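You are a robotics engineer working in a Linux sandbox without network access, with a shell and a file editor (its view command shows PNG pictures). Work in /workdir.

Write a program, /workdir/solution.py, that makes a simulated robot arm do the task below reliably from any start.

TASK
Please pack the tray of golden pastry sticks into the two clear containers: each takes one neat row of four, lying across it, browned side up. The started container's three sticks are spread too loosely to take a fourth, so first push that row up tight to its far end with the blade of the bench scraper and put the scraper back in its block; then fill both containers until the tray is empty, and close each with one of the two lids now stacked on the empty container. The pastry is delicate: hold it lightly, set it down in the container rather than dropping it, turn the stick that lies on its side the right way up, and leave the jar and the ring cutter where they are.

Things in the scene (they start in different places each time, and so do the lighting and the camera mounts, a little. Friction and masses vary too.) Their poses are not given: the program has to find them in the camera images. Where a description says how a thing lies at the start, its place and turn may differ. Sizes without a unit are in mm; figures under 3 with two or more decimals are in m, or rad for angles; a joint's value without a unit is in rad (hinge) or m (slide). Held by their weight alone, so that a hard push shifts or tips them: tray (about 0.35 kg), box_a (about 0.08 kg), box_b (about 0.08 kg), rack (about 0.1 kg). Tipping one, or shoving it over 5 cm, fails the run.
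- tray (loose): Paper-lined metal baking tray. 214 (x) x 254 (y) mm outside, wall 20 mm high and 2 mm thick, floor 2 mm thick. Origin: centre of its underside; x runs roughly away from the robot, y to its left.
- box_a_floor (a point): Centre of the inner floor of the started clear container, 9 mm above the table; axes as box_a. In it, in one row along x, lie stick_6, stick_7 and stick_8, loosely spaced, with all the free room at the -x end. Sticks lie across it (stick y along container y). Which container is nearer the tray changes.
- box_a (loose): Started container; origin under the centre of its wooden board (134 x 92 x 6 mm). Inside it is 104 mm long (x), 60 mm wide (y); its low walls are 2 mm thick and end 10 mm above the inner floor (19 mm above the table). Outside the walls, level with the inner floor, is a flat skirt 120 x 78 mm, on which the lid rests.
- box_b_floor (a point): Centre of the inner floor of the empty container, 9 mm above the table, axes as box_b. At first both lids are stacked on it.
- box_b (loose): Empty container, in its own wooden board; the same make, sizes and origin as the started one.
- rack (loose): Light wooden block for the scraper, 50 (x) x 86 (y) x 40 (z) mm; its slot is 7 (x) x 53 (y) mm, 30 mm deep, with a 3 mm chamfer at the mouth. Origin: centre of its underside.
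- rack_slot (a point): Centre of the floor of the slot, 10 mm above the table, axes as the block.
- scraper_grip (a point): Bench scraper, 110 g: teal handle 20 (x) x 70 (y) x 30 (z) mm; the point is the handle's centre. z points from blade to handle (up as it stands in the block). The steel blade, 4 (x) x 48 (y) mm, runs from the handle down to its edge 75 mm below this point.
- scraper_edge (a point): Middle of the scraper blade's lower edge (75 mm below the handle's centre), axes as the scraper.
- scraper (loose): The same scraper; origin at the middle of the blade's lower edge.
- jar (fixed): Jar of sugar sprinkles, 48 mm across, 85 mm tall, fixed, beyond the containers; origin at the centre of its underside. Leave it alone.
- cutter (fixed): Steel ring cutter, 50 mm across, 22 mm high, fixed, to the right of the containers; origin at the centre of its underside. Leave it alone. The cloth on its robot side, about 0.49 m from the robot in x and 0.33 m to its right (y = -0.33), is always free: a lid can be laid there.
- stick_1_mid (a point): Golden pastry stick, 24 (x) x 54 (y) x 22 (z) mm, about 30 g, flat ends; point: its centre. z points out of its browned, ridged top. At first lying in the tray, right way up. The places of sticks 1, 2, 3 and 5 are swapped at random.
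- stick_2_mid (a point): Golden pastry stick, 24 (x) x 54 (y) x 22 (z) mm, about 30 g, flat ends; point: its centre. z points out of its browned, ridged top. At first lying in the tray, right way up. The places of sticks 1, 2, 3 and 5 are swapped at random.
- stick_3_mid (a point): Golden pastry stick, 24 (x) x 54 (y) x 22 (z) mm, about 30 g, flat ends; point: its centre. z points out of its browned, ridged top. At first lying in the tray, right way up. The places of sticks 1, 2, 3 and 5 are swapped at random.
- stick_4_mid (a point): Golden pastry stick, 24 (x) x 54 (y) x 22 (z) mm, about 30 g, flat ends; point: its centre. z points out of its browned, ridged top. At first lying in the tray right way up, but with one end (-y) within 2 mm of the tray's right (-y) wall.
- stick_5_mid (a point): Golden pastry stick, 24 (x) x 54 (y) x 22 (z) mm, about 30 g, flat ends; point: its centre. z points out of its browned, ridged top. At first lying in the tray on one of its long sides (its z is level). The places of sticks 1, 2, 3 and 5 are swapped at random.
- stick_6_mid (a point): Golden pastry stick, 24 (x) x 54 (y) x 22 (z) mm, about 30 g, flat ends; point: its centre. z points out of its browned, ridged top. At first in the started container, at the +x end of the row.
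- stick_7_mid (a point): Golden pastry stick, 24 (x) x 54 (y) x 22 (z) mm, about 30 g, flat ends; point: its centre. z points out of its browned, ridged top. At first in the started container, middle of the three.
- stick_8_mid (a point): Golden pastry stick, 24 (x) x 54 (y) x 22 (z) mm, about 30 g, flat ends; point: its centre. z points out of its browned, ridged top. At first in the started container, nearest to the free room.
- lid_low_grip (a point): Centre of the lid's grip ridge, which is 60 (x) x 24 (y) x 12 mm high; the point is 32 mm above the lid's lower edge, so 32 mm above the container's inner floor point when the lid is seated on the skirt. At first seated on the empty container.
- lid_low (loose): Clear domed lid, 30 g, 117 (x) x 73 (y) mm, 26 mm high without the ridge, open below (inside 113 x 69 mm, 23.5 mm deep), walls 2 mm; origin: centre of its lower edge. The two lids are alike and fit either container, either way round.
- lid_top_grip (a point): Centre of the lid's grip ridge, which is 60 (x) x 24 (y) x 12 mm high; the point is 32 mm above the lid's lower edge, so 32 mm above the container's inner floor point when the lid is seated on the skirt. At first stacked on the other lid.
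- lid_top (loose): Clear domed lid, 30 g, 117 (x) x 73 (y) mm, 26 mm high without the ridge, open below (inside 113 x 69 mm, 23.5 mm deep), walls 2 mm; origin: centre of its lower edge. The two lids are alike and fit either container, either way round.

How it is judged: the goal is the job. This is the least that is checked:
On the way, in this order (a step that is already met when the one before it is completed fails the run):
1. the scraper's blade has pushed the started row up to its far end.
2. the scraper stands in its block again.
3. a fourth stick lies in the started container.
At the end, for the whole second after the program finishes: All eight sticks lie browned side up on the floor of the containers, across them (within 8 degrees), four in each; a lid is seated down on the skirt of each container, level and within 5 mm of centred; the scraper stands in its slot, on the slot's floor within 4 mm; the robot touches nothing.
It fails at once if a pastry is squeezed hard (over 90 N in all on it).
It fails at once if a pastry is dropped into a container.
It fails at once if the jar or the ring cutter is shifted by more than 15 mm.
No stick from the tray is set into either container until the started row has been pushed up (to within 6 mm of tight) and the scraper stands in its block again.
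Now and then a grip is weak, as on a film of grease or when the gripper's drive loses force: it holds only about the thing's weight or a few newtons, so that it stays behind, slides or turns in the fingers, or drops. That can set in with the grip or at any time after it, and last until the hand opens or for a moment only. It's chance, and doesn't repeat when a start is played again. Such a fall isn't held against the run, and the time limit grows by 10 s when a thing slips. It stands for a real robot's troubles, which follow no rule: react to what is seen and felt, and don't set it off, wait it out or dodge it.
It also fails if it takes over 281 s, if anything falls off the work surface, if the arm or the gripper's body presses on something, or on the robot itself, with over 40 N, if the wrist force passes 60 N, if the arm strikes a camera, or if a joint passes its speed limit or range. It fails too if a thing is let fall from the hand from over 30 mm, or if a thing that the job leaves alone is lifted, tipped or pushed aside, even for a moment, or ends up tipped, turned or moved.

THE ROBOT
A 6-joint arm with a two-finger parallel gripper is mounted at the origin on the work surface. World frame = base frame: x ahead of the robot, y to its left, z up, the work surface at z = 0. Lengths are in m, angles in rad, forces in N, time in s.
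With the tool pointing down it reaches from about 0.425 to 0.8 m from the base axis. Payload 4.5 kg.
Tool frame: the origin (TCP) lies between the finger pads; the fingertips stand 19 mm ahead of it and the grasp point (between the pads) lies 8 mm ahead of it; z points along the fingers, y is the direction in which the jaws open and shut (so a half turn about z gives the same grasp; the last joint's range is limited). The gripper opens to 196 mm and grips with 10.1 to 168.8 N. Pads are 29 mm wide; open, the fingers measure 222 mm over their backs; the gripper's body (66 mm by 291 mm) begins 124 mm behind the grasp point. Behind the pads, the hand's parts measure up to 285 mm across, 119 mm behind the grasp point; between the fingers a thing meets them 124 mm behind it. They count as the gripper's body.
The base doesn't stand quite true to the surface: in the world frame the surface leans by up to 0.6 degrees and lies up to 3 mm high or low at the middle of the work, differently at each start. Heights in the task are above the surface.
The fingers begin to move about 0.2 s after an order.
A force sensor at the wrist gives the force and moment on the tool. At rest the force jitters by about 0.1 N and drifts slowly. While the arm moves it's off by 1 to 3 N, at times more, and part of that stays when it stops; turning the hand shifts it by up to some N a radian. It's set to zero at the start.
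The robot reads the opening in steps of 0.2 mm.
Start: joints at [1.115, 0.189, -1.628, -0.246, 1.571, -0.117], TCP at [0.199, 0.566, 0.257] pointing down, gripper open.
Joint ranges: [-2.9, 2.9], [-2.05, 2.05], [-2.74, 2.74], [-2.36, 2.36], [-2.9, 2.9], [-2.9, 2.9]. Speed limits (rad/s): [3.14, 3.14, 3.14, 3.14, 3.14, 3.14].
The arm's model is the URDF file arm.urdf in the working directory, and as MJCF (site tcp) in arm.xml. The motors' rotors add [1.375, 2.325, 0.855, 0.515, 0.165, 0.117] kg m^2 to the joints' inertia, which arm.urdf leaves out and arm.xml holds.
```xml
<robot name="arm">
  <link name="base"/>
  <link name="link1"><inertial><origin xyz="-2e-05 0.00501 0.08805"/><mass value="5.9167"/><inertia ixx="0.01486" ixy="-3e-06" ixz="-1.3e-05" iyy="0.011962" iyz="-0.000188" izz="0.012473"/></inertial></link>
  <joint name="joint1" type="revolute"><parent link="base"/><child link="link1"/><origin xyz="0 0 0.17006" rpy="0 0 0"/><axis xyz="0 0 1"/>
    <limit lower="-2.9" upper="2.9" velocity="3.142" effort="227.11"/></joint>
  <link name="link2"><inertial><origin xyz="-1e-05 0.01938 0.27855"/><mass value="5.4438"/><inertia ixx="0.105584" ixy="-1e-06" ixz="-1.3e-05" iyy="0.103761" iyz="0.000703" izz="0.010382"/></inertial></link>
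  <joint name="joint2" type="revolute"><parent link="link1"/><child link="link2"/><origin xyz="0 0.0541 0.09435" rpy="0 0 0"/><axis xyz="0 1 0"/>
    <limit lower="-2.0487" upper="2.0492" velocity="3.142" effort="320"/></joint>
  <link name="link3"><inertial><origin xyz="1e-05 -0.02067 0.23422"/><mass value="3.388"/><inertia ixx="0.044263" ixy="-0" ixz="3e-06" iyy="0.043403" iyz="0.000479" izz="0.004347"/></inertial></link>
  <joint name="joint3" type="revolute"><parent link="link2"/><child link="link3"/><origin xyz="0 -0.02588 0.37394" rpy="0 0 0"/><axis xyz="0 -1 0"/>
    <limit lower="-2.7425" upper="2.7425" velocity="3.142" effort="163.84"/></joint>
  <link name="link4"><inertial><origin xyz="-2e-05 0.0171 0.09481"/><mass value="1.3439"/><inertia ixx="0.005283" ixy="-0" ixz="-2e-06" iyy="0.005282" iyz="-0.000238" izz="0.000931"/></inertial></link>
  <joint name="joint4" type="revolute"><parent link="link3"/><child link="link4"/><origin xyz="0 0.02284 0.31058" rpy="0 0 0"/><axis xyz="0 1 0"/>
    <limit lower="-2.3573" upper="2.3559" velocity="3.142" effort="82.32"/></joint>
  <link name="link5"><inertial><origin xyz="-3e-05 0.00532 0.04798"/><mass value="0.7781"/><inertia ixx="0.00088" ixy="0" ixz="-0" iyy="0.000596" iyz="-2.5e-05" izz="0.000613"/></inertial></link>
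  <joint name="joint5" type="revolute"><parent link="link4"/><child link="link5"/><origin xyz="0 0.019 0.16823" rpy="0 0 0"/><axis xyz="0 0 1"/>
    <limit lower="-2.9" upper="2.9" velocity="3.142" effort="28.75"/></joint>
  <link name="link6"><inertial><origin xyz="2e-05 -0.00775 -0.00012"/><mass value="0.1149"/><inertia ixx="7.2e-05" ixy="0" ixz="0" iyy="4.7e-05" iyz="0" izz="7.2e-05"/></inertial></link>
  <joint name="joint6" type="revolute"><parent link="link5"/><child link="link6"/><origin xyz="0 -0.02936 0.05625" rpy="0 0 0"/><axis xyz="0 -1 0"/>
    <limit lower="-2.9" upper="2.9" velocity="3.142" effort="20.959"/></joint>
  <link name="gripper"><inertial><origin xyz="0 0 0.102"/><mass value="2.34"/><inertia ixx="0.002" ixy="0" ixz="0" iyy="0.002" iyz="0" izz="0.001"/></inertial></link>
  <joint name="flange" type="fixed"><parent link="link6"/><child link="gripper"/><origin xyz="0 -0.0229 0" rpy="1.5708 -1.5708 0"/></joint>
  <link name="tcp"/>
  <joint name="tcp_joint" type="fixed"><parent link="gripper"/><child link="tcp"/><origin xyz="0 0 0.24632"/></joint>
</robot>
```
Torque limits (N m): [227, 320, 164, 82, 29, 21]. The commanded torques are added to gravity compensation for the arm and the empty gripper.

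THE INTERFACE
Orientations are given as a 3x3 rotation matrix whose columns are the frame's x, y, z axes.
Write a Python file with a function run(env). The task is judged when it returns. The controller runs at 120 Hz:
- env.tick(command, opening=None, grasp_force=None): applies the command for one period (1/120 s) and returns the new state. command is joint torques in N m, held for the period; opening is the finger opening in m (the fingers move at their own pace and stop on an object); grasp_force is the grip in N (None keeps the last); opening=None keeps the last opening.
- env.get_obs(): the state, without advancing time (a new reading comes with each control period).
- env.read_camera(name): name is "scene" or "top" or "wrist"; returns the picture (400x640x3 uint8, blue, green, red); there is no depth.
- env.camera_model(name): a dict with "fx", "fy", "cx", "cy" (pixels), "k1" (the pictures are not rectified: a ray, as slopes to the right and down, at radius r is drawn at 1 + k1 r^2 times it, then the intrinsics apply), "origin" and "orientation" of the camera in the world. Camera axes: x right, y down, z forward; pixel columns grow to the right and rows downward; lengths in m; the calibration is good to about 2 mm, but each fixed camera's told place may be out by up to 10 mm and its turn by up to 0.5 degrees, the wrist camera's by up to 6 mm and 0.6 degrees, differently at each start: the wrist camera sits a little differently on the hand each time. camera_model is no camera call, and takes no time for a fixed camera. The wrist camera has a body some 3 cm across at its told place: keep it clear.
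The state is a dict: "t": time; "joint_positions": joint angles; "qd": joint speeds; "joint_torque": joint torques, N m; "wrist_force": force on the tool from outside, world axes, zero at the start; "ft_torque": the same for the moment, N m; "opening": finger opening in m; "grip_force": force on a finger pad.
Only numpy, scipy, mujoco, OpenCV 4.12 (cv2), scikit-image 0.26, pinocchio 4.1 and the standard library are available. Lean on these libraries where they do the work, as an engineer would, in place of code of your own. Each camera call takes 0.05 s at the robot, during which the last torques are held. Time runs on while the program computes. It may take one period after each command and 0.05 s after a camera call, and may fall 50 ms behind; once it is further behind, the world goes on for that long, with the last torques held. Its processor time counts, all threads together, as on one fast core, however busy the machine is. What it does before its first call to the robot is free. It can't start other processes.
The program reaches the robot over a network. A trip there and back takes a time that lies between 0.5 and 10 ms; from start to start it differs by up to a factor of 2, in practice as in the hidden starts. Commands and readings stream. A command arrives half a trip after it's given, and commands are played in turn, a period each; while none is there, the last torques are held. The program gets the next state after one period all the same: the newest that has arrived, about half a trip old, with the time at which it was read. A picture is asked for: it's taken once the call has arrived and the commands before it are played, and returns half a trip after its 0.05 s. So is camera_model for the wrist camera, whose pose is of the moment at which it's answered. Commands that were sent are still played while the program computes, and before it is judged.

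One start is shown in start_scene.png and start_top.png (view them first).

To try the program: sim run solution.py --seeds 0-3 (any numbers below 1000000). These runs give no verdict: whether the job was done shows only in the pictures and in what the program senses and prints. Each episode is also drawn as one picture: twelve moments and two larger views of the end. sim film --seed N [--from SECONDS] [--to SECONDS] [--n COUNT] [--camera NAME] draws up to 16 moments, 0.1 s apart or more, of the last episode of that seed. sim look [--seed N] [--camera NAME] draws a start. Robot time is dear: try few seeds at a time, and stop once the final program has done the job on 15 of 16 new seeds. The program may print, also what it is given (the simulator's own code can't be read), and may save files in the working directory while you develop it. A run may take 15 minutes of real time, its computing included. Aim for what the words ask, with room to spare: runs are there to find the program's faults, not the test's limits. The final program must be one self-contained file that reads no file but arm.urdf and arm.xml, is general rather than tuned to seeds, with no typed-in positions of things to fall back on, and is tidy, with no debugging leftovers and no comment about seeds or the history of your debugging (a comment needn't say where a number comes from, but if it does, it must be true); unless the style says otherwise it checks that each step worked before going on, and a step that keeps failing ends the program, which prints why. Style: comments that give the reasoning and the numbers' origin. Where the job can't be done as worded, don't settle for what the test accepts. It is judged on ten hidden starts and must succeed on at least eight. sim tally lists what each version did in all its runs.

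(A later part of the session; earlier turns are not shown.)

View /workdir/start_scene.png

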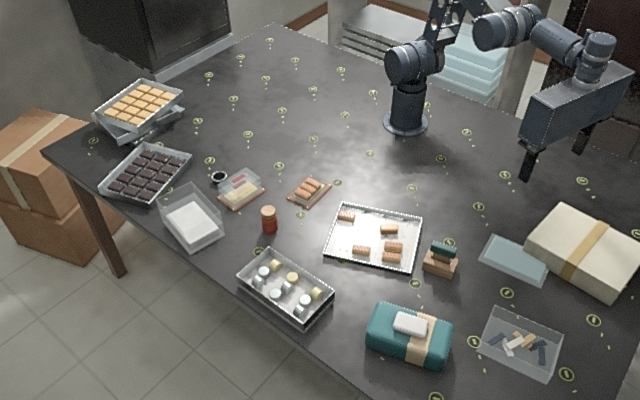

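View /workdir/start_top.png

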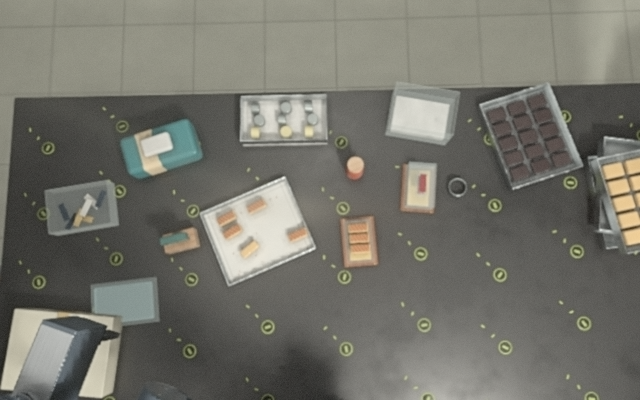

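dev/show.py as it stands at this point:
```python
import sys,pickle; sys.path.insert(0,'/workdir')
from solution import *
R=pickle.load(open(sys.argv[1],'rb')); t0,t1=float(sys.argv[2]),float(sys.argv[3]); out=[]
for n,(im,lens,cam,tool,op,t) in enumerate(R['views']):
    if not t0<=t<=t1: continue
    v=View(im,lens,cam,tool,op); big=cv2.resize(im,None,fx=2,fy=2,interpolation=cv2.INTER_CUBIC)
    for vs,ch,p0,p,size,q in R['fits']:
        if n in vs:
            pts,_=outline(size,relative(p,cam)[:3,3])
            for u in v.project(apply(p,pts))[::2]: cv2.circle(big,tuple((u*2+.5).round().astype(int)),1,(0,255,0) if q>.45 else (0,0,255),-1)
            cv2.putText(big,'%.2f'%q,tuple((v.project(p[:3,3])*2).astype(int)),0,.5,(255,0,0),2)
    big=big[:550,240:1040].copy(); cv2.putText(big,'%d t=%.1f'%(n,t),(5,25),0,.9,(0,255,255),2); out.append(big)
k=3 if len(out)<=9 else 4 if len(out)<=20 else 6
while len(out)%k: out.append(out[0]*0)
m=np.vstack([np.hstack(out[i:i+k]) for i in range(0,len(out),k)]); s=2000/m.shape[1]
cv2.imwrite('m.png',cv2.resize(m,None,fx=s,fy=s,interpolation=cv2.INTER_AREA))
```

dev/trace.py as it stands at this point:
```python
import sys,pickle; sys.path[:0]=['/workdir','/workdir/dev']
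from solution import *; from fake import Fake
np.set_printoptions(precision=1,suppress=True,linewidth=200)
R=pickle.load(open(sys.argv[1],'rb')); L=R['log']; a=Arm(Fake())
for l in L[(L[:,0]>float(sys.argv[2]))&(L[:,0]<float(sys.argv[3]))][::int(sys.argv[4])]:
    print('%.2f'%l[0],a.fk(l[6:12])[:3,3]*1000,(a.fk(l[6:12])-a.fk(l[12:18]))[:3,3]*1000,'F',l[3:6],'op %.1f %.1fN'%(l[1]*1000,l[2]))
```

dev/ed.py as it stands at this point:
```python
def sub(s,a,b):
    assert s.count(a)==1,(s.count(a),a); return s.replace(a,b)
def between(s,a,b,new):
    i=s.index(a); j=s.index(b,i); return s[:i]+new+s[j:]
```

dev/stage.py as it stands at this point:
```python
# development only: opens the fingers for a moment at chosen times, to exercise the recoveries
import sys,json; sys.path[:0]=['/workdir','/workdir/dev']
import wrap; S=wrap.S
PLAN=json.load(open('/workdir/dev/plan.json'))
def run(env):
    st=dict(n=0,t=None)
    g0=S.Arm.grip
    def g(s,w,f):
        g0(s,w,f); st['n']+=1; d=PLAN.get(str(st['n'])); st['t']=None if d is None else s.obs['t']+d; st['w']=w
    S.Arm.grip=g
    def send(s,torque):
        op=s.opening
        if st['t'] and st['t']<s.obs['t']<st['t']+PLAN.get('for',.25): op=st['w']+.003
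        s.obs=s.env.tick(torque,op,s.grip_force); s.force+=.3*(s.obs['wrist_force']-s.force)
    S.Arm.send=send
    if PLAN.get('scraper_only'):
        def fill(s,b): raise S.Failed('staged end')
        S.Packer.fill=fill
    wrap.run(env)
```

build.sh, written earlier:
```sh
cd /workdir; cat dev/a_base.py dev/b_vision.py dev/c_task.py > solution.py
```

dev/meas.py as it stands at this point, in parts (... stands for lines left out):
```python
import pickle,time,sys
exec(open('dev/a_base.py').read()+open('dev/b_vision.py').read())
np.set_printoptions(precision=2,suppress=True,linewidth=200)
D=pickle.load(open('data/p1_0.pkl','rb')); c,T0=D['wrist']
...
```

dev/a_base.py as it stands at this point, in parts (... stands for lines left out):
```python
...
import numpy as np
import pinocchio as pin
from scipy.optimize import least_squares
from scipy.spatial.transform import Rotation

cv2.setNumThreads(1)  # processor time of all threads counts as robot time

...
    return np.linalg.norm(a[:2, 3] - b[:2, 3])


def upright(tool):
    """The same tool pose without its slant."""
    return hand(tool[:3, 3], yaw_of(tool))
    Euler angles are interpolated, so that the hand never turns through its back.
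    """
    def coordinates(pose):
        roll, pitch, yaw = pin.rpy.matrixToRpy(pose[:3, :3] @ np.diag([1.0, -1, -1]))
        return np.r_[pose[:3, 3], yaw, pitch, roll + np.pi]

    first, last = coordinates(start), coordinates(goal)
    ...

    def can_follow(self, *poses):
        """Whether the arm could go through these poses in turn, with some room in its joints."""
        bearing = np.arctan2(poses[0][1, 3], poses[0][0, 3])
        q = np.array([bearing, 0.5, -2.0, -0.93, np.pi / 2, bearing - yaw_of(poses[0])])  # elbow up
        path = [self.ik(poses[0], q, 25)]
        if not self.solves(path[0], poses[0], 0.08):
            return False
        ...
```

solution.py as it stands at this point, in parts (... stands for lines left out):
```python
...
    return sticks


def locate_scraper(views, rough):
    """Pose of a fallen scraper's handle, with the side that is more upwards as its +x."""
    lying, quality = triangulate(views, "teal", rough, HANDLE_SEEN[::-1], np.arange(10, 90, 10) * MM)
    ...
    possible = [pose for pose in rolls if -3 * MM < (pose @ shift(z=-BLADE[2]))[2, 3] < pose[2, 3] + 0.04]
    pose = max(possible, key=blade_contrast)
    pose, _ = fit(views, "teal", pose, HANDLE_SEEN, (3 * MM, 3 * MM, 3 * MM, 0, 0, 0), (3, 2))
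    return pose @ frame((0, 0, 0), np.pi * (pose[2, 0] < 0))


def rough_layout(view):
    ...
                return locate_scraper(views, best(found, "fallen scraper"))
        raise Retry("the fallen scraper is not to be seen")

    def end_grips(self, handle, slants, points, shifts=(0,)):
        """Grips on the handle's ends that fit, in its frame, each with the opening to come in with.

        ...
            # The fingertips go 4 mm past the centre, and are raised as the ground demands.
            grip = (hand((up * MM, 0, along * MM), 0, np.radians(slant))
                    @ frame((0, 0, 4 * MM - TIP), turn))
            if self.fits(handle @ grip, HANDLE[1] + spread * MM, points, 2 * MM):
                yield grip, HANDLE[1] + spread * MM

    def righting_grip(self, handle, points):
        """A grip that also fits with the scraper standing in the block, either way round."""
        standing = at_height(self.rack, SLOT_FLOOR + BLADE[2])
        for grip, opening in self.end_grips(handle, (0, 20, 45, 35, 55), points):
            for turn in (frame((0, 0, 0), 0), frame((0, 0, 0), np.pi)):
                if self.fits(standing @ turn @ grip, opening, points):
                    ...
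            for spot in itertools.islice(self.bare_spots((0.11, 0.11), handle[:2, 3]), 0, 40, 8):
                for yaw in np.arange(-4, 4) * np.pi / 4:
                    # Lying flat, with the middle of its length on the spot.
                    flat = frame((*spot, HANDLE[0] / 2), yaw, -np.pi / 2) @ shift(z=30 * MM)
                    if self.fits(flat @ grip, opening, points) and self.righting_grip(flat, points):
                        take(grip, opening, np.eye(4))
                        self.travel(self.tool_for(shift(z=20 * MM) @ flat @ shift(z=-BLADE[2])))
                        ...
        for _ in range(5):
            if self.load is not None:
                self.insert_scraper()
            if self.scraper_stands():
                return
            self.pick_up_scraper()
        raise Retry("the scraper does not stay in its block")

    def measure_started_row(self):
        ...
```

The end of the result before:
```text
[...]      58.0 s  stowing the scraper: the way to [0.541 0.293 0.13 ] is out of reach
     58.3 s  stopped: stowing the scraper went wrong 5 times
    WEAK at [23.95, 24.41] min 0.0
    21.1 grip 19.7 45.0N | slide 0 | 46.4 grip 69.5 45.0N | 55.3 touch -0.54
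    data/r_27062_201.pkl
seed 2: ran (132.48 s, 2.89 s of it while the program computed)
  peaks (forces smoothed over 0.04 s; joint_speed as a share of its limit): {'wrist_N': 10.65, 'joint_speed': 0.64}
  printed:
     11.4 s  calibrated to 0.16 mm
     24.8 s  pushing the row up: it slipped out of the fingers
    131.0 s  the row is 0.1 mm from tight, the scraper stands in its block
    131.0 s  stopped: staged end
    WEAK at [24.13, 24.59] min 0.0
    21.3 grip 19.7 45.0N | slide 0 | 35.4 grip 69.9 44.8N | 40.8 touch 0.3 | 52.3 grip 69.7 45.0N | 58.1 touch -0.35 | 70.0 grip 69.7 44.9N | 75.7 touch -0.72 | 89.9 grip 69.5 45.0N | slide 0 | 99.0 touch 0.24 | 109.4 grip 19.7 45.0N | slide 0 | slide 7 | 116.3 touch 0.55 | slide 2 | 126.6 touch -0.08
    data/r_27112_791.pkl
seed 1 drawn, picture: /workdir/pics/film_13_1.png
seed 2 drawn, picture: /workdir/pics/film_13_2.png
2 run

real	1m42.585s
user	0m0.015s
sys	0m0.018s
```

```bash
cd /workdir; python3 dev/show.py data/r_27062_201.pkl 25 58; cp m.png m1.png;  python3 dev/show.py data/r_27112_791.pkl 25 102; python3 dev/trace.py data/r_27062_201.pkl 53 58 20;  python3 dev/trace.py data/r_27062_201.pkl 33.8 36 10
```

View /workdir/m1.png

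View /workdir/m.png

```text
53.01 [ 426.  -329.7  127.9] [0.1 0.2 1.5] F [-0.4  3.2  0.3] op 69.5 45.0N
53.17 [ 425.9 -329.6   96. ] [0.2 0.3 1.5] F [ 1.4  2.1 -1.7] op 69.5 45.0N
53.34 [ 425.7 -329.7   67. ] [0.2 0.2 0.9] F [ 0.7  1.6 -2.7] op 69.5 45.0N
53.51 [ 425.6 -329.7   54.4] [0.2 0.3 0.1] F [ 0.2  2.7 -3. ] op 69.5 45.0N
53.67 [ 425.5 -329.8   53.8] [0.1 0.2 0. ] F [-0.1  2.4 -1.9] op 69.5 45.0N
53.84 [ 425.6 -329.9   53.5] [0.2 0.1 0.3] F [ 0.2  2.  -1.4] op 69.5 45.0N
54.01 [ 425.5 -329.8   50.9] [0.1 0.1 0.1] F [ 0.2  2.3 -1.6] op 69.5 45.0N
54.17 [ 425.5 -329.9   48.4] [0.1 0.1 0.1] F [ 0.2  2.2 -1.7] op 69.5 45.0N
54.34 [ 425.5 -329.9   45.9] [0.1 0.1 0.1] F [ 0.3  2.4 -1.4] op 69.5 45.0N
54.51 [ 425.4 -329.9   43.4] [0.1 0.1 0.1] F [ 0.2  2.2 -1.3] op 69.5 45.0N
54.67 [ 425.4 -329.9   40.9] [0.1 0.  0.2] F [ 0.7  2.1 -1.8] op 69.5 45.0N
54.84 [ 425.3 -329.9   38.4] [0.1 0.  0.1] F [ 0.4  2.2 -1.7] op 69.5 45.0N
55.01 [ 425.4 -329.9   35.9] [0.1 0.1 0.1] F [ 0.7  2.6 -1.6] op 69.5 45.0N
55.17 [ 425.3 -329.9   33.4] [0.1 0.1 0.2] F [0.2 3.8 1.8] op 69.5 45.0N
55.34 [ 425.5 -330.3   33.3] [ 0.1 -0.2  0.1] F [0.3 2.4 2.9] op 69.5 45.0N
55.51 [ 425.5 -330.3   33.3] [ 0.1 -0.3  0.1] F [0.3 2.4 2.8] op 69.5 45.0N
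55.67 [ 425.4 -330.1   33.2] [ 0.  -0.1 -0. ] F [-0.   2.8 -0.3] op 83.2 0.0N
55.84 [ 425.1 -329.9   35.2] [-0.3  0.1 -0.9] F [ 0.1  2.  -2.4] op 85.5 0.0N
56.01 [ 425.3 -330.1   51.9] [-0.3 -0.1 -0.8] F [-0.2  2.1  0.6] op 85.5 0.0N
56.17 [ 425.4 -330.2   61.4] [-0.2 -0.2  0.2] F [0.1 2.3 0.6] op 85.5 0.0N
56.34 [ 425.5 -330.3   71.4] [-0.1 -0.3 -1.9] F [-0.5  2.  -3. ] op 85.5 0.0N
56.51 [ 425.7 -330.4   91.9] [-0.1 -0.4  0.6] F [0.8 1.9 2.1] op 85.5 0.0N
56.67 [ 425.8 -329.8   91.4] [ 0.   0.2 -0.2] F [ 2.7  2.4 -1.7] op 85.5 0.0N
56.84 [ 425.7 -329.8   92.5] [-0.1  0.2 -0.1] F [-0.4  2.7  0.9] op 85.5 0.0N
57.01 [ 425.8 -329.9   93.6] [0.  0.  0.1] F [-2.4  2.2  0.4] op 85.5 0.0N
57.17 [ 425.9 -330.    93.8] [ 0.  -0.  -0.4] F [ 0.   2.8 -1.9] op 85.5 0.0N
57.34 [ 425.9 -330.1  106.3] [ 0.  -0.1 -0.3] F [0.2 3.2 1.9] op 85.9 0.0N
57.51 [ 425.9 -330.1  109.8] [-0.  -0.1 -0.4] F [-0.1  2.4 -2.2] op 114.9 0.0N
57.67 [ 426.  -330.2  122.7] [-0.  -0.2 -0.1] F [0.6 1.9 2.5] op 129.6 0.0N
57.84 [ 425.9 -330.1  126.1] [-0.1 -0.1 -0.9] F [ 0.4  2.2 -2.4] op 130.0 0.0N
33.81 [ 493.7 -225.    58.2] [0.  0.1 0.6] F [ 0.5  1.1 -0.1] op 88.0 0.0N
33.89 [ 493.7 -225.1   52.6] [0.  0.  0.6] F [ 0.2 -0.4  0.3] op 88.0 0.0N
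33.98 [ 493.6 -225.1   46.3] [0.  0.  0.6] F [ 0.9 -0.8 -1. ] op 88.0 0.0N
34.06 [ 493.6 -225.    40.6] [0.  0.1 0.4] F [ 0.5  0.1 -0.4] op 88.0 0.0N
34.14 [ 493.5 -225.    36.6] [-0.   0.1  0.2] F [ 0.5  0.1 -1.2] op 88.0 0.0N
34.23 [ 493.5 -225.2   34.8] [ 0.  -0.   0.1] F [-0.2 -0.1 -0.6] op 88.0 0.0N
34.31 [ 493.5 -225.2   34.5] [ 0. -0.  0.] F [ 0.6 -0.2  0.3] op 88.0 0.0N
34.39 [ 493.6 -225.2   34.5] [ 0. -0.  0.] F [ 0.1  0.1 -0. ] op 88.0 0.0N
34.48 [ 493.6 -225.2   34.5] [ 0. -0.  0.] F [0.3 0.  0.2] op 88.0 0.0N
34.56 [ 493.5 -225.2   34.5] [ 0. -0.  0.] F [ 0.2 -0.1  0.3] op 88.0 0.0N
34.64 [ 493.6 -225.1   34.5] [0. 0. 0.] F [0.4 0.1 0.2] op 85.5 0.0N
34.73 [ 493.5 -225.2   34.4] [ 0. -0. -0.] F [ 0.3 -0.   0.2] op 71.0 0.0N
34.81 [ 495.7 -226.3   36.1] [ 2.2 -1.1  1.7] F [ 5.3  0.3 19.1] op 53.5 27.1N
34.89 [ 498.6 -227.5   38.3] [ 5.  -2.4  3.8] F [ 6.8  0.9 27. ] op 42.0 43.7N
34.98 [ 498.6 -227.5   38.3] [ 5.  -2.4  3.8] F [ 6.8  1.2 26.9] op 42.0 44.2N
35.06 [ 498.5 -227.5   38.2] [ 5.  -2.4  3.8] F [ 6.8  1.1 26.6] op 42.0 44.2N
35.14 [ 498.6 -227.5   38.2] [ 5.1 -2.3  3.8] F [ 6.9  1.2 26.7] op 42.0 44.2N
35.23 [ 496.8 -226.8   36.8] [ 3.3 -1.6  2.4] F [ 3.3 -3.   8. ] op 45.6 1.0N
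35.31 [ 494.6 -225.7   35.2] [ 1.1 -0.6  0.8] F [ 4.1 -0.3 14.6] op 60.7 8.7N
35.39 [ 493.2 -224.9   34.2] [-0.3  0.3 -0.2] F [1.6 0.9 9.5] op 74.3 6.0N
35.48 [ 493.2 -224.9   34.2] [-0.3  0.2 -0.3] F [ 1.6 -0.2  5.4] op 77.3 2.7N
35.56 [ 491.7 -224.    34.7] [-1.8  1.2 -2.9] F [ 1.5 -0.3 -2.1] op 77.9 0.0N
35.64 [ 490.3 -223.1   40.6] [-3.3  2.  -4.3] F [ 0.1  0.5 -0.4] op 77.9 0.0N
35.73 [ 491.7 -223.9   47.3] [-2.   1.2 -2. ] F [ 0.1 -0.3  2.8] op 77.9 0.0N
35.81 [ 492.4 -224.4   48.5] [-1.2  0.8 -1.4] F [-0.6  1.1 -4.2] op 77.9 0.0N
35.89 [ 494.5 -225.7   57.9] [ 0.8 -0.5 -0.8] F [ 0.2 -0.3 -1.9] op 77.9 0.0N
35.98 [ 494.7 -225.8   72.8] [ 0.9 -0.7  0. ] F [-0.1  0.2  3.6] op 77.9 0.0N
```

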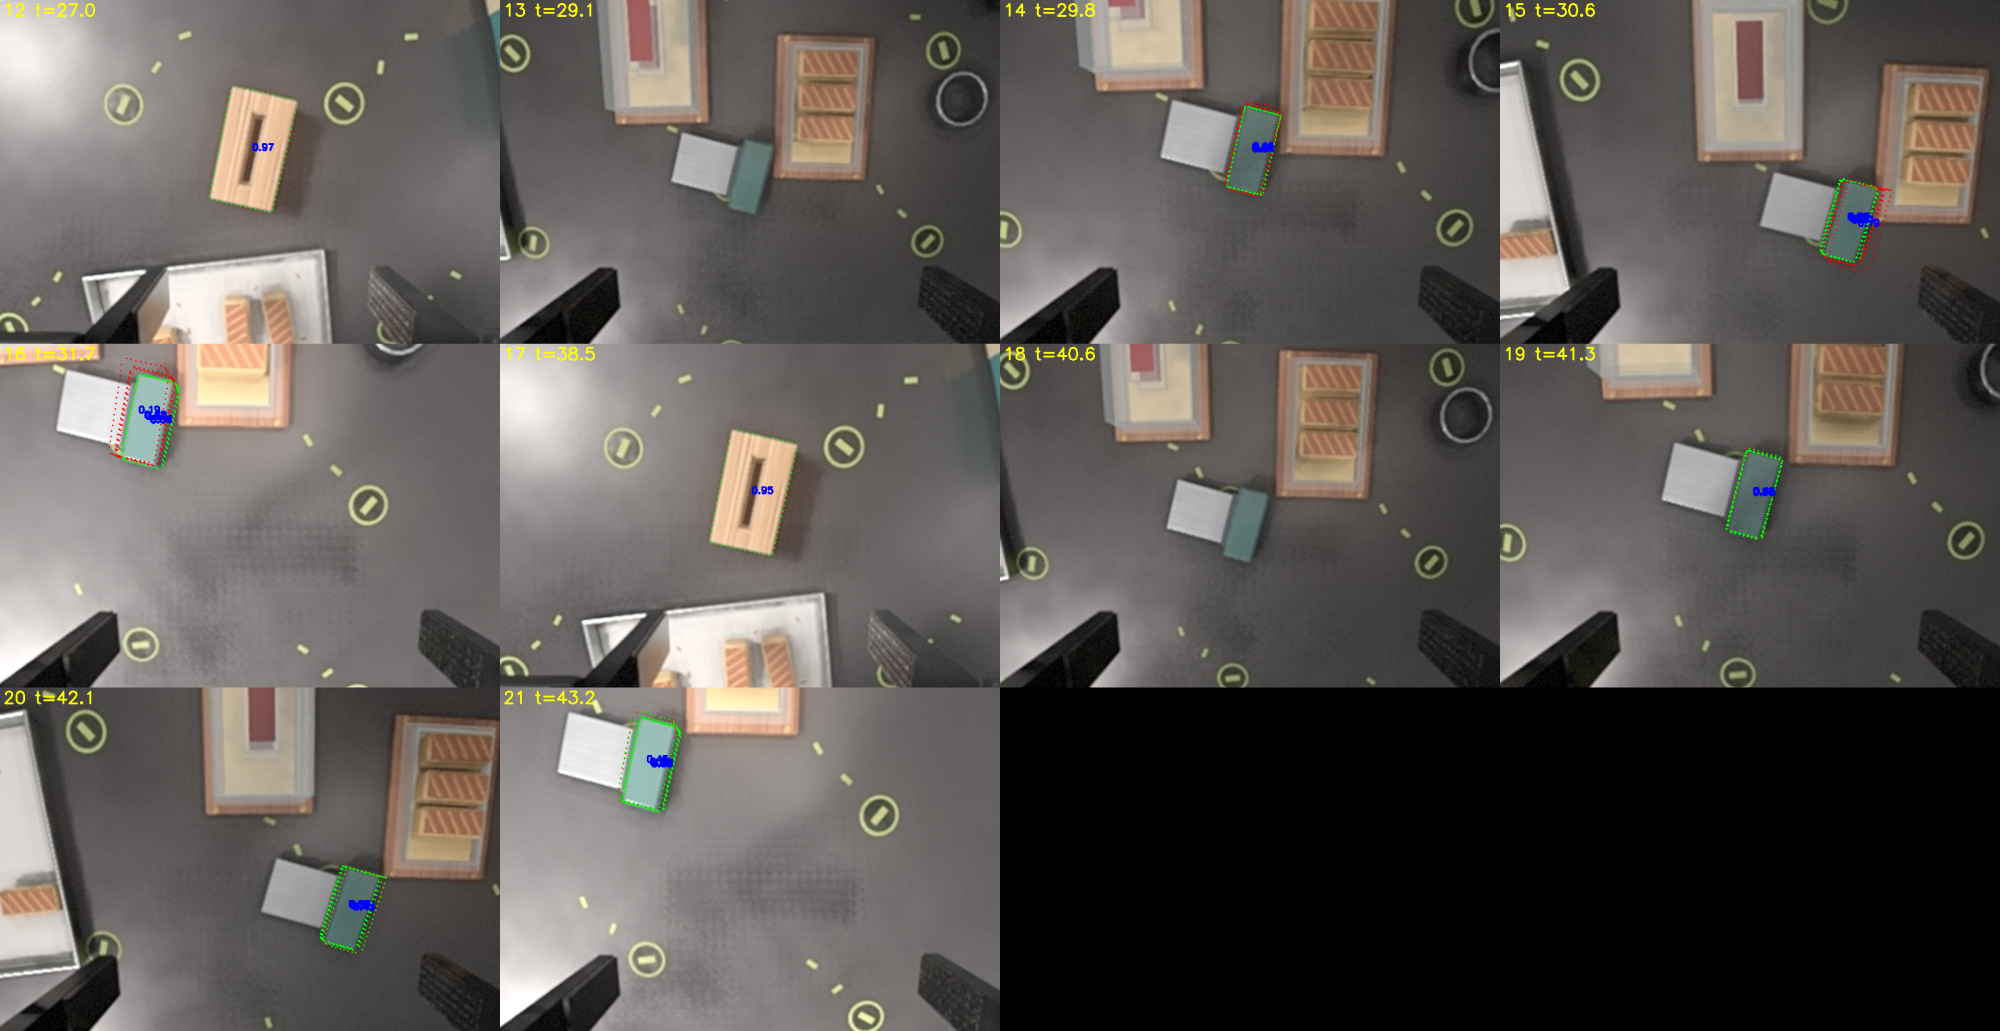

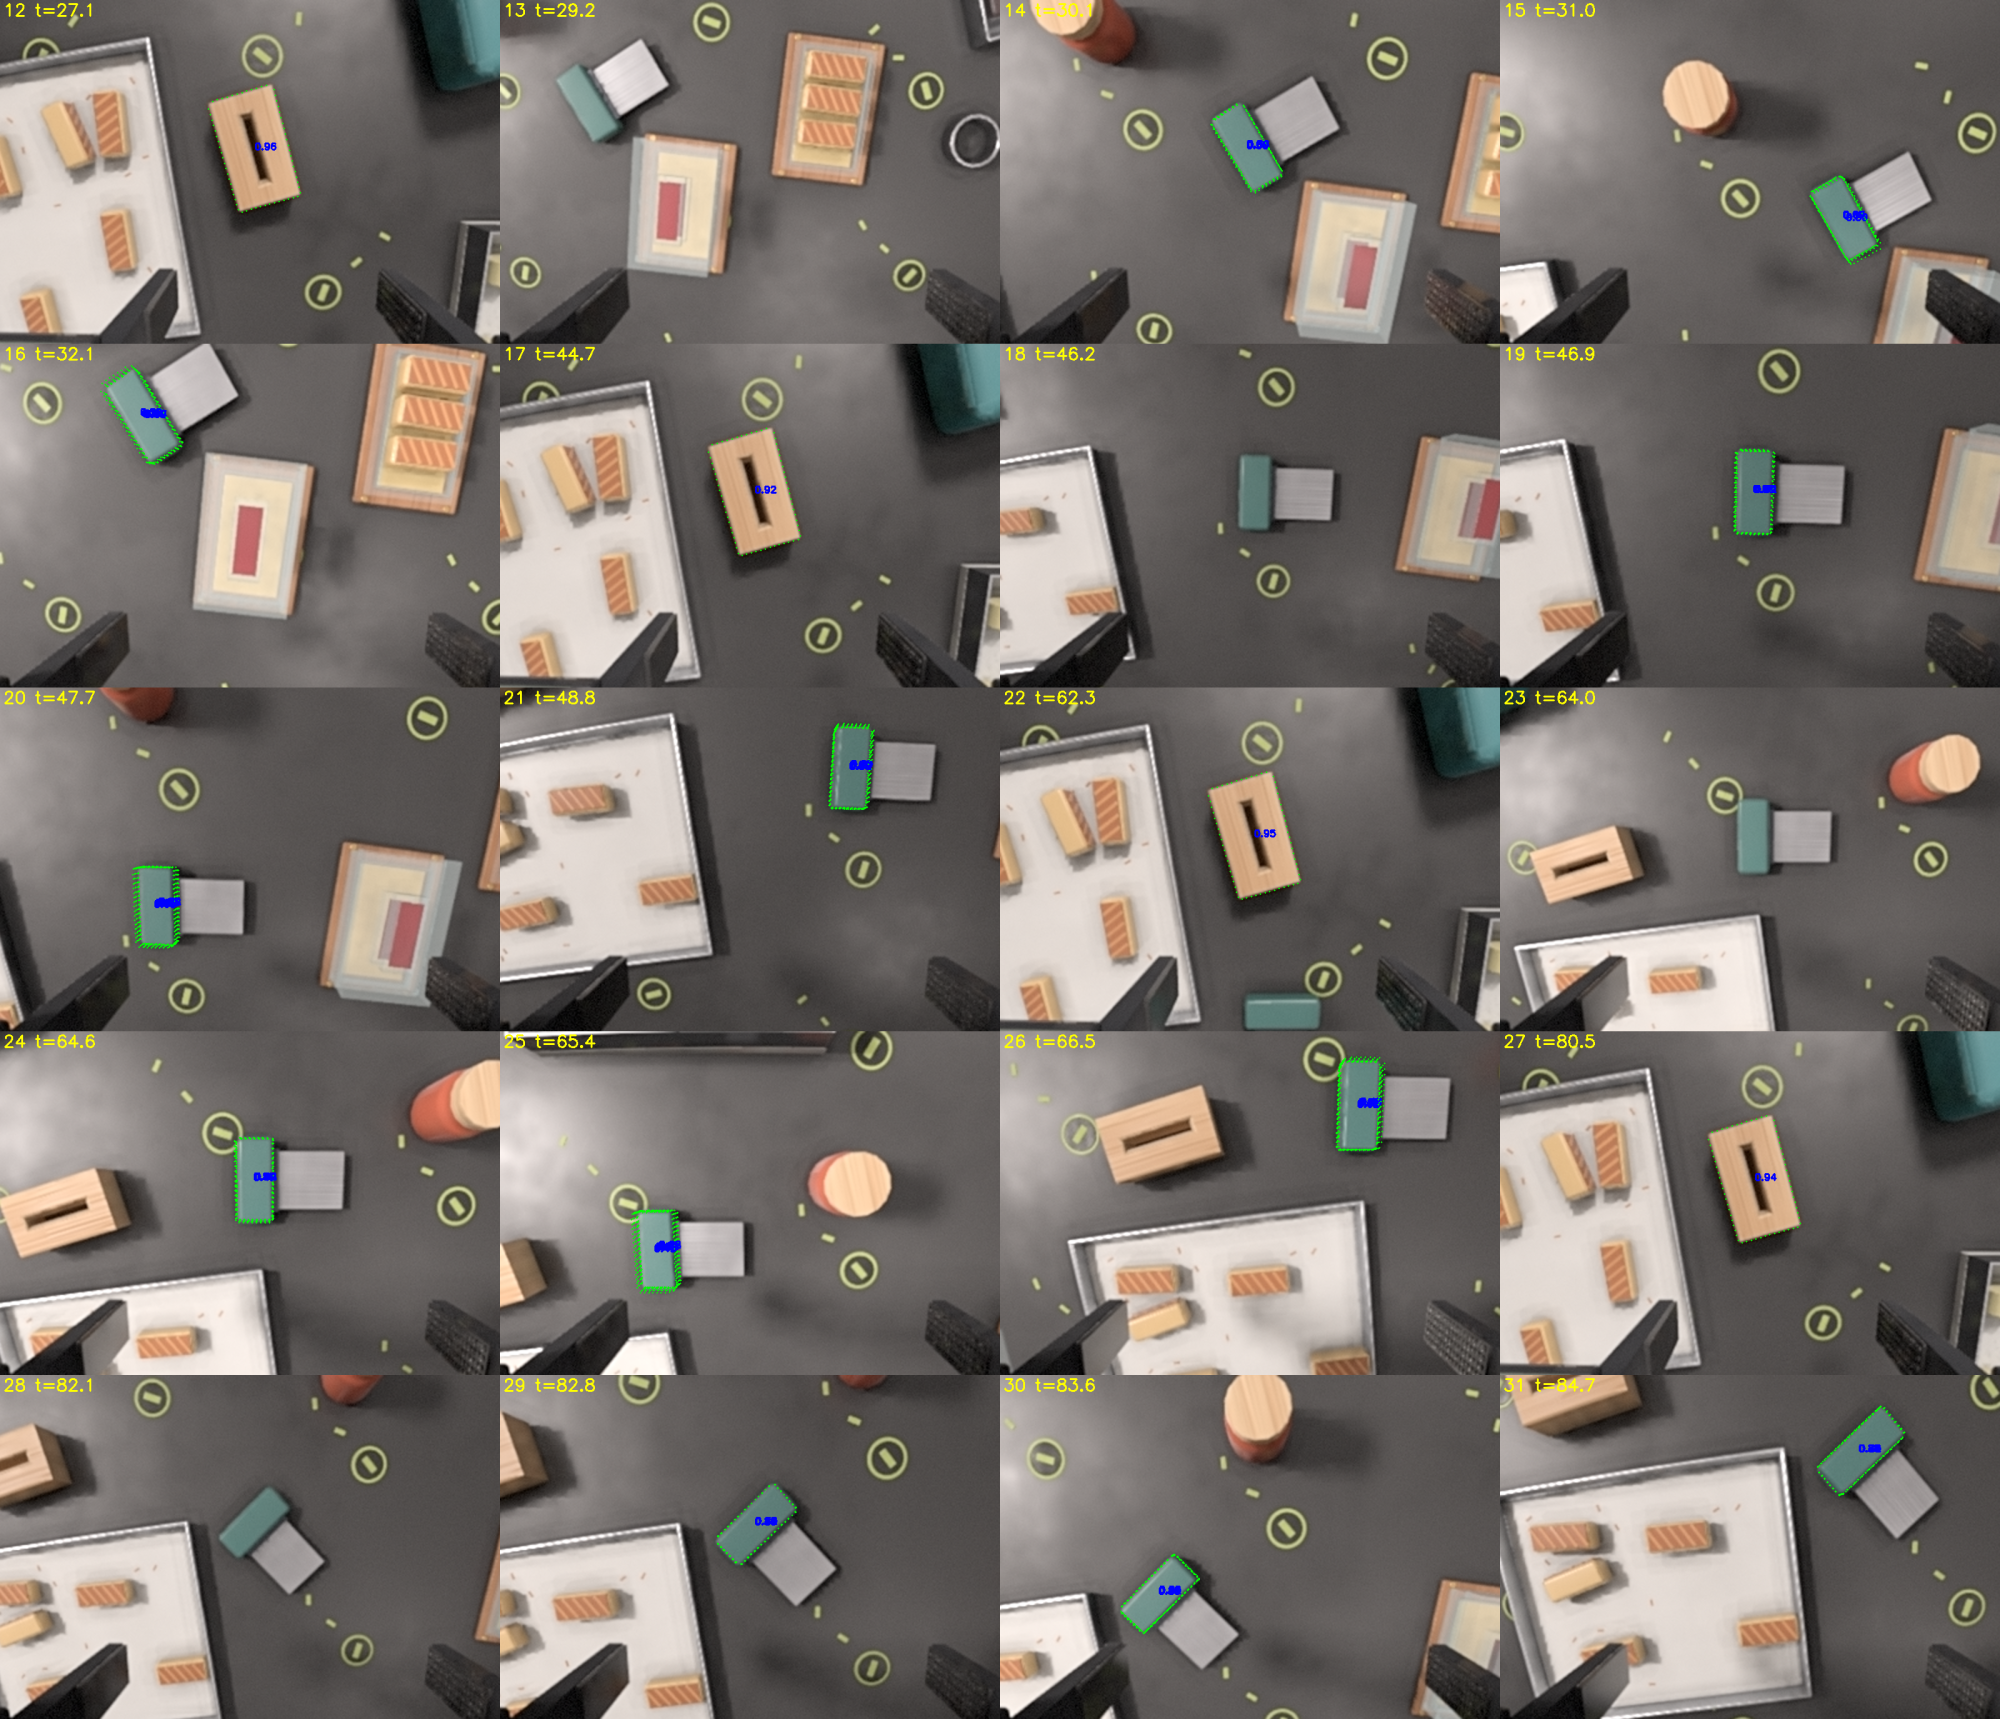

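```bash
cd /workdir; python3 - <<'EOF'
import sys; sys.path.insert(0,'dev')
from ed import *
a=open('dev/a_base.py').read()
a=sub(a,'''def upright(tool):''','''def bearing_of(pose):
    return np.arctan2(pose[1, 3], pose[0, 3])


def wrist_turn(tool):
    """The hand's yaw counted from straight away from the base: the last joint's angle, negated."""
    return (yaw_of(tool) - bearing_of(tool) + np.pi) % (2 * np.pi) - np.pi


def upright(tool):''')
a=sub(a,'''        roll, pitch, yaw = pin.rpy.matrixToRpy(pose[:3, :3] @ np.diag([1.0, -1, -1]))
        return np.r_[pose[:3, 3], yaw, pitch, roll + np.pi]''','''        roll, pitch, _ = pin.rpy.matrixToRpy(pose[:3, :3] @ np.diag([1.0, -1, -1]))
        return np.r_[pose[:3, 3], bearing_of(pose) + wrist_turn(pose), pitch, roll + np.pi]''')
a=sub(a,'''        bearing = np.arctan2(poses[0][1, 3], poses[0][0, 3])
        q = np.array([bearing, 0.5, -2.0, -0.93, np.pi / 2, bearing - yaw_of(poses[0])])  # elbow up
''','''        q = np.array([bearing_of(poses[0]), 0.5, -2.0, -0.93, np.pi / 2, -wrist_turn(poses[0])])
''')
a=sub(a,"from scipy.spatial.transform import Rotation\n","")
open('dev/a_base.py','w').write(a)
c=open('dev/c_task.py').read()
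c=sub(c,'''def locate_scraper(''','''def resting_scraper(place, yaw, floor):
    """The handle's pose when it and the blade's edge both lie on a level floor."""
    lean = np.arctan2((HANDLE[0] - BLADE[0]) / 2, BLADE[2] - HANDLE[2] / 2)
    height = (HANDLE[0] * np.cos(lean) + HANDLE[2] * np.sin(lean)) / 2
    return frame((*place, floor + height), yaw, lean - np.pi / 2)


def locate_scraper(''')
c=sub(c,'''    return pose @ frame((0, 0, 0), np.pi * (pose[2, 0] < 0))
''','''    pose = pose @ frame((0, 0, 0), np.pi * (pose[2, 0] < 0))
    # The rounded outline gives the lean to some 5 degrees only; on a floor it is known exactly.
    resting = resting_scraper(pose[:2, 3], np.arctan2(-pose[0, 1], pose[1, 1]), TRAY_FLOOR / 2)
    if abs((pose - resting)[2, 3]) < 3.5 * MM and lean_of(relative(resting, pose)) < np.radians(12):
        return resting
    return pose
''')
c=sub(c,'''frame((*spot, HANDLE[0] / 2), yaw, -np.pi / 2) @ shift(z=30 * MM)''','''resting_scraper(spot - 30 * MM * np.array([np.cos(yaw), np.sin(yaw)]), yaw, 0)''')
c=sub(c,'''self.righting_grip(flat, points):''','''self.righting_grip(flat, points, 5 * MM):''')
c=sub(c,"def end_grips(self, handle, slants, points, shifts=(0,)):","def end_grips(self, handle, slants, points, shifts=(0,), margin=2 * MM):")
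c=sub(c,"spread * MM, points, 2 * MM):","spread * MM, points, margin):")
c=sub(c,"def righting_grip(self, handle, points):","def righting_grip(self, handle, points, margin=2 * MM):")
c=sub(c,"(0, 20, 45, 35, 55), points):","(0, 20, 45, 35, 55), points, margin=margin):")
c=sub(c,'''            if self.scraper_stands():
                return
            self.pick_up_scraper()
''','''            laid_flat = self.handle is not None and self.handle[2, 3] < RACK[2]
            if not laid_flat and self.scraper_stands():
                return
            self.pick_up_scraper()
''')
open('dev/c_task.py','w').write(c)
EOF
sh dev/build.sh; echo '{"1":2.6,"for":0.4,"scraper_only":1}' > dev/plan.json; cp dev/stage.py dev/stage2.py; sed -i 's/plan.json/plan2.json/' dev/stage2.py;  echo '{"2":1.3,"5":1.2,"8":1.1,"for":0.25}' > dev/plan2.json;  sim run dev/stage.py --seeds 1 & sim run dev/stage2.py --seeds 3; wait
```

```text
seed 1: ran (109.77 s, 2.01 s of it while the program computed)
  peaks (forces smoothed over 0.04 s; joint_speed as a share of its limit): {'wrist_N': 10.74, 'joint_speed': 0.64}
  printed:
     11.5 s  calibrated to 0.23 mm
     24.7 s  pushing the row up: it slipped out of the fingers
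     79.4 s  pushing the row up: the grip is weak
    108.2 s  the row is 0.2 mm from tight, the scraper stands in its block
    108.2 s  stopped: staged end
    WEAK at [24.05, 24.51] min 0.0
    21.2 grip 19.7 45.0N | slide 0 | 35.0 grip 69.5 44.9N | 43.4 touch 0.55 | 55.3 grip 69.7 45.0N | slide 0 | 66.2 touch -0.24 | 76.6 grip 19.7 45.0N | 78.7 touch 4.61 | 87.2 grip 19.7 45.0N | slide 0 | slide 0 | 93.7 touch -0.54 | slide 0 | 103.8 touch -0.96
    data/r_27232_201.pkl
seed 1 drawn, picture: /workdir/pics/film_15_1.png
1 run
seed 3: stopped at 258.80 s: the program stopped with an error, or used up its computing time (258.8 s, 4.86 s of it while the program computed)
  peaks (forces smoothed over 0.04 s; joint_speed as a share of its limit): {'wrist_N': 11.03, 'joint_speed': 0.64}
  printed:
    Traceback (most recent call last):
      File "/workdir/dev/stage2.py", line 19, in run
        wrap.run(env)
        ~~~~~~~~^^^^^
      File "/workdir/dev/wrap.py", line 44, in run
        R['log']=np.array(R['log']); pickle.dump(R,open(n,'wb'))
                                     ~~~~~~~~~~~^^^^^^^^^^^^^^^^
    OSError: [Errno 27] File too large
     11.5 s  calibrated to 0.40 mm
     39.7 s  the row is 0.2 mm from tight, the scraper stands in its block
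     46.1 s  filling: it slipped out of the fingers
     63.6 s  a stray stick is back in the tray
     79.3 s  a stick is packed, 4 in the row
     85.1 s  closing the started container: the held lid's outline does not fit (37 %)
     85.4 s  backing off: it slipped out of the fingers
    109.8 s  a lid is seated, 0.2 mm off centre
    115.8 s  laying the second lid aside: it slipped out of the fingers
    138.1 s  a stick is packed, 1 in the row
    146.7 s  a stick with its crust up is laid afresh
    156.9 s  a stick is packed, 2 in the row
    166.3 s  a stick with its dough up is laid afresh
    179.7 s  a stick with its dough up is laid afresh
    192.2 s  a stick is packed, 3 in the row
    202.5 s  a stick with its dough up is laid afresh
    217.2 s  a stick with its dough up is laid afresh
    234.2 s  a stick with its dough up is laid afresh
    247.4 s  a stick is packed, 4 in the row
    258.6 s  a lid is seated, 0.2 mm off centre
    258.6 s  done
    WEAK at [45.54, 45.85, 84.91, 85.22, 115.4, 115.71] min 0.0
    20.3 grip 19.7 45.0N | slide 4 | slide 8 | 26.6 touch -0.3 | slide 5 | 35.7 touch -0.08 | 44.0 grip 54.0 12.0N | 58.5 grip 54.4 11.9N | 62.8 touch -2.21 | 72.4 grip 54.0 12.0N | creep 0.6 | 76.9 touch -0.19 | 83.5 grip 23.9 20.0N | 92.2 grip 23.9 20.0N | 95.9 touch -0.42 | 102.6 grip 23.9 20.0N | creep 0.5 | 106.5 touch 0.05 | 114.1 grip 23.9 20.0N | 120.7 grip 23.9 20.0N | 124.0 touch -3.0 | 131.8 grip 54.0 12.0N | creep 0.3 | 135.9 touch -0.24 | 143.0 grip 23.9 12.0N | 145.9 touch -0.04 | 151.1 grip 54.0 12.0N | creep 0.4 | 155.0 touch -0.18 | 162.0 grip 54.0 12.0N | 165.5 touch -0.12 | 174.2 grip 54.0 12.0N | 178.9 touch 0.76 | 186.2 grip 54.0 12.0N | creep 0.5 | 190.2 touch -0.21 | 198.3 grip 54.0 12.0N | 201.7 touch -0.02 | 211.5 grip 54.0 12.0N | 216.3 touch -3.0 | 228.8 grip 54.0 12.0N | 233.4 touch 0.62 | 241.1 grip 54.0 12.0N | creep 0.4 | 245.5 touch -0.24 | 251.8 grip 23.9 20.0N | creep 0.5 | 255.7 touch 0.1
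    data/r_27324_546.pkl
seed 3 drawn, picture: /workdir/pics/film_14_3.png
1 run
```

View /workdir/pics/film_14_3.png

```bash
cd /workdir; rm data/r_27324_546.pkl; sim film --seed 3 --from 204 --to 236 --n 16 --camera wrist; python3 dev/trace.py data/r_27232_201.pkl 76.5 79 12
```

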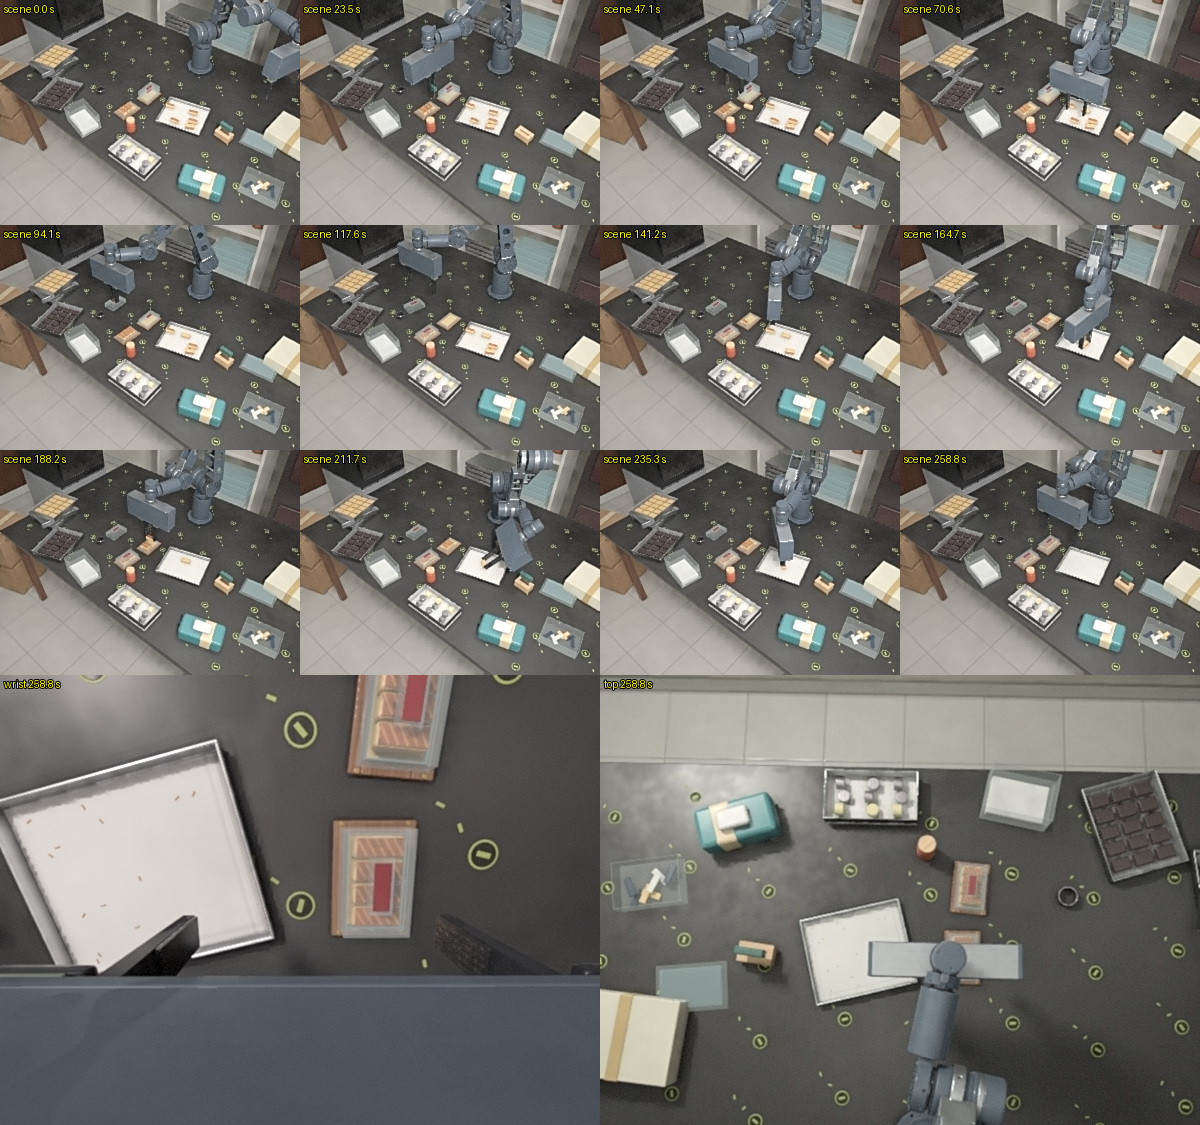

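```text
picture: /workdir/pics/part_3_3.png
76.51 [531.3 380.6  81.4] [-0.   0.   0.1] F [ 0.4  0.6 -0.7] op 19.7 45.0N
76.61 [531.3 380.5  81.5] [-0.  -0.  -0.1] F [ 0.6 -0.1 -0.8] op 19.7 45.0N
76.71 [530.9 380.3  83.2] [-0.4 -0.2 -1.4] F [-0.1  0.1 -3.2] op 20.0 13.4N
76.81 [531.  380.4  90.5] [-0.3 -0.1 -1.3] F [ 1.2 -0.1 -1.7] op 19.7 45.0N
76.91 [531.2 380.5  99.2] [-0.2 -0.  -0.8] F [ 1.2  0.  -0. ] op 19.7 45.0N
77.01 [531.4 380.6 105.1] [-0.1  0.1 -0.1] F [0.4 0.6 0.3] op 19.7 45.0N
77.11 [531.4 380.6 106.4] [-0.1  0.1  0. ] F [-0.1  0.5 -1.6] op 19.7 45.0N
77.21 [531.4 380.6 106.5] [-0.1  0.1  0.1] F [ 0.3  0.5 -0.8] op 19.7 45.0N
77.31 [531.4 380.6 106.4] [-0.1  0.1  0.2] F [ 0.1  0.3 -0.8] op 19.7 45.0N
77.41 [531.2 380.5 105.2] [-0.2 -0.  -0. ] F [-0.2  0.6 -1.3] op 19.7 45.0N
77.51 [531.2 380.5 103.6] [-0.2 -0.  -0.1] F [-0.1  0.5 -1.3] op 19.7 45.0N
77.61 [531.3 380.5 102.2] [-0.1 -0.   0. ] F [-0.1 -0.2 -1. ] op 19.7 45.0N
77.71 [531.3 380.5 100.7] [-0.1 -0.   0. ] F [-0.3 -0.2 -1.1] op 19.7 45.0N
77.81 [531.3 380.6  99.3] [-0.1  0.   0.1] F [ 0.2  0.2 -1.6] op 19.7 45.0N
77.91 [531.3 380.6  97.7] [-0.1  0.   0. ] F [ 0.5  0.8 -1.5] op 19.7 45.0N
78.01 [531.3 380.6  96.3] [-0.1  0.   0.1] F [-0.1  0.3 -1.6] op 19.7 45.0N
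78.11 [531.3 380.6  94.7] [-0.1  0.   0. ] F [-0.4  0.2 -1.5] op 19.7 45.0N
78.21 [531.3 380.5  93.3] [-0.  -0.   0.1] F [ 0.2  0.3 -1.3] op 19.7 45.0N
78.31 [531.3 380.6  91.9] [-0.1  0.1  0.2] F [ 0.2  0.5 -1.4] op 19.7 45.0N
78.41 [531.3 380.6  90.3] [-0.   0.   0.1] F [-0.4  0.4 -1.2] op 19.7 45.0N
78.51 [531.4 380.7  89. ] [0.1 0.1 0.3] F [-2.1 -0.1  4.9] op 19.7 45.0N
78.61 [531.5 380.8  89.1] [0.1 0.1 0.1] F [0.6 0.8 1.5] op 19.7 45.0N
78.71 [531.6 380.7  89.1] [0.2 0.1 0.1] F [0.6 0.7 1.6] op 19.7 45.0N
78.81 [531.6 380.7  89.1] [0.2 0.1 0.1] F [0.6 0.7 1.5] op 19.7 45.0N
78.91 [531.5 380.7  89. ] [0.1 0.1 0. ] F [0.3 0.2 0.2] op 23.3 0.0N
```

View /workdir/pics/part_3_3.png

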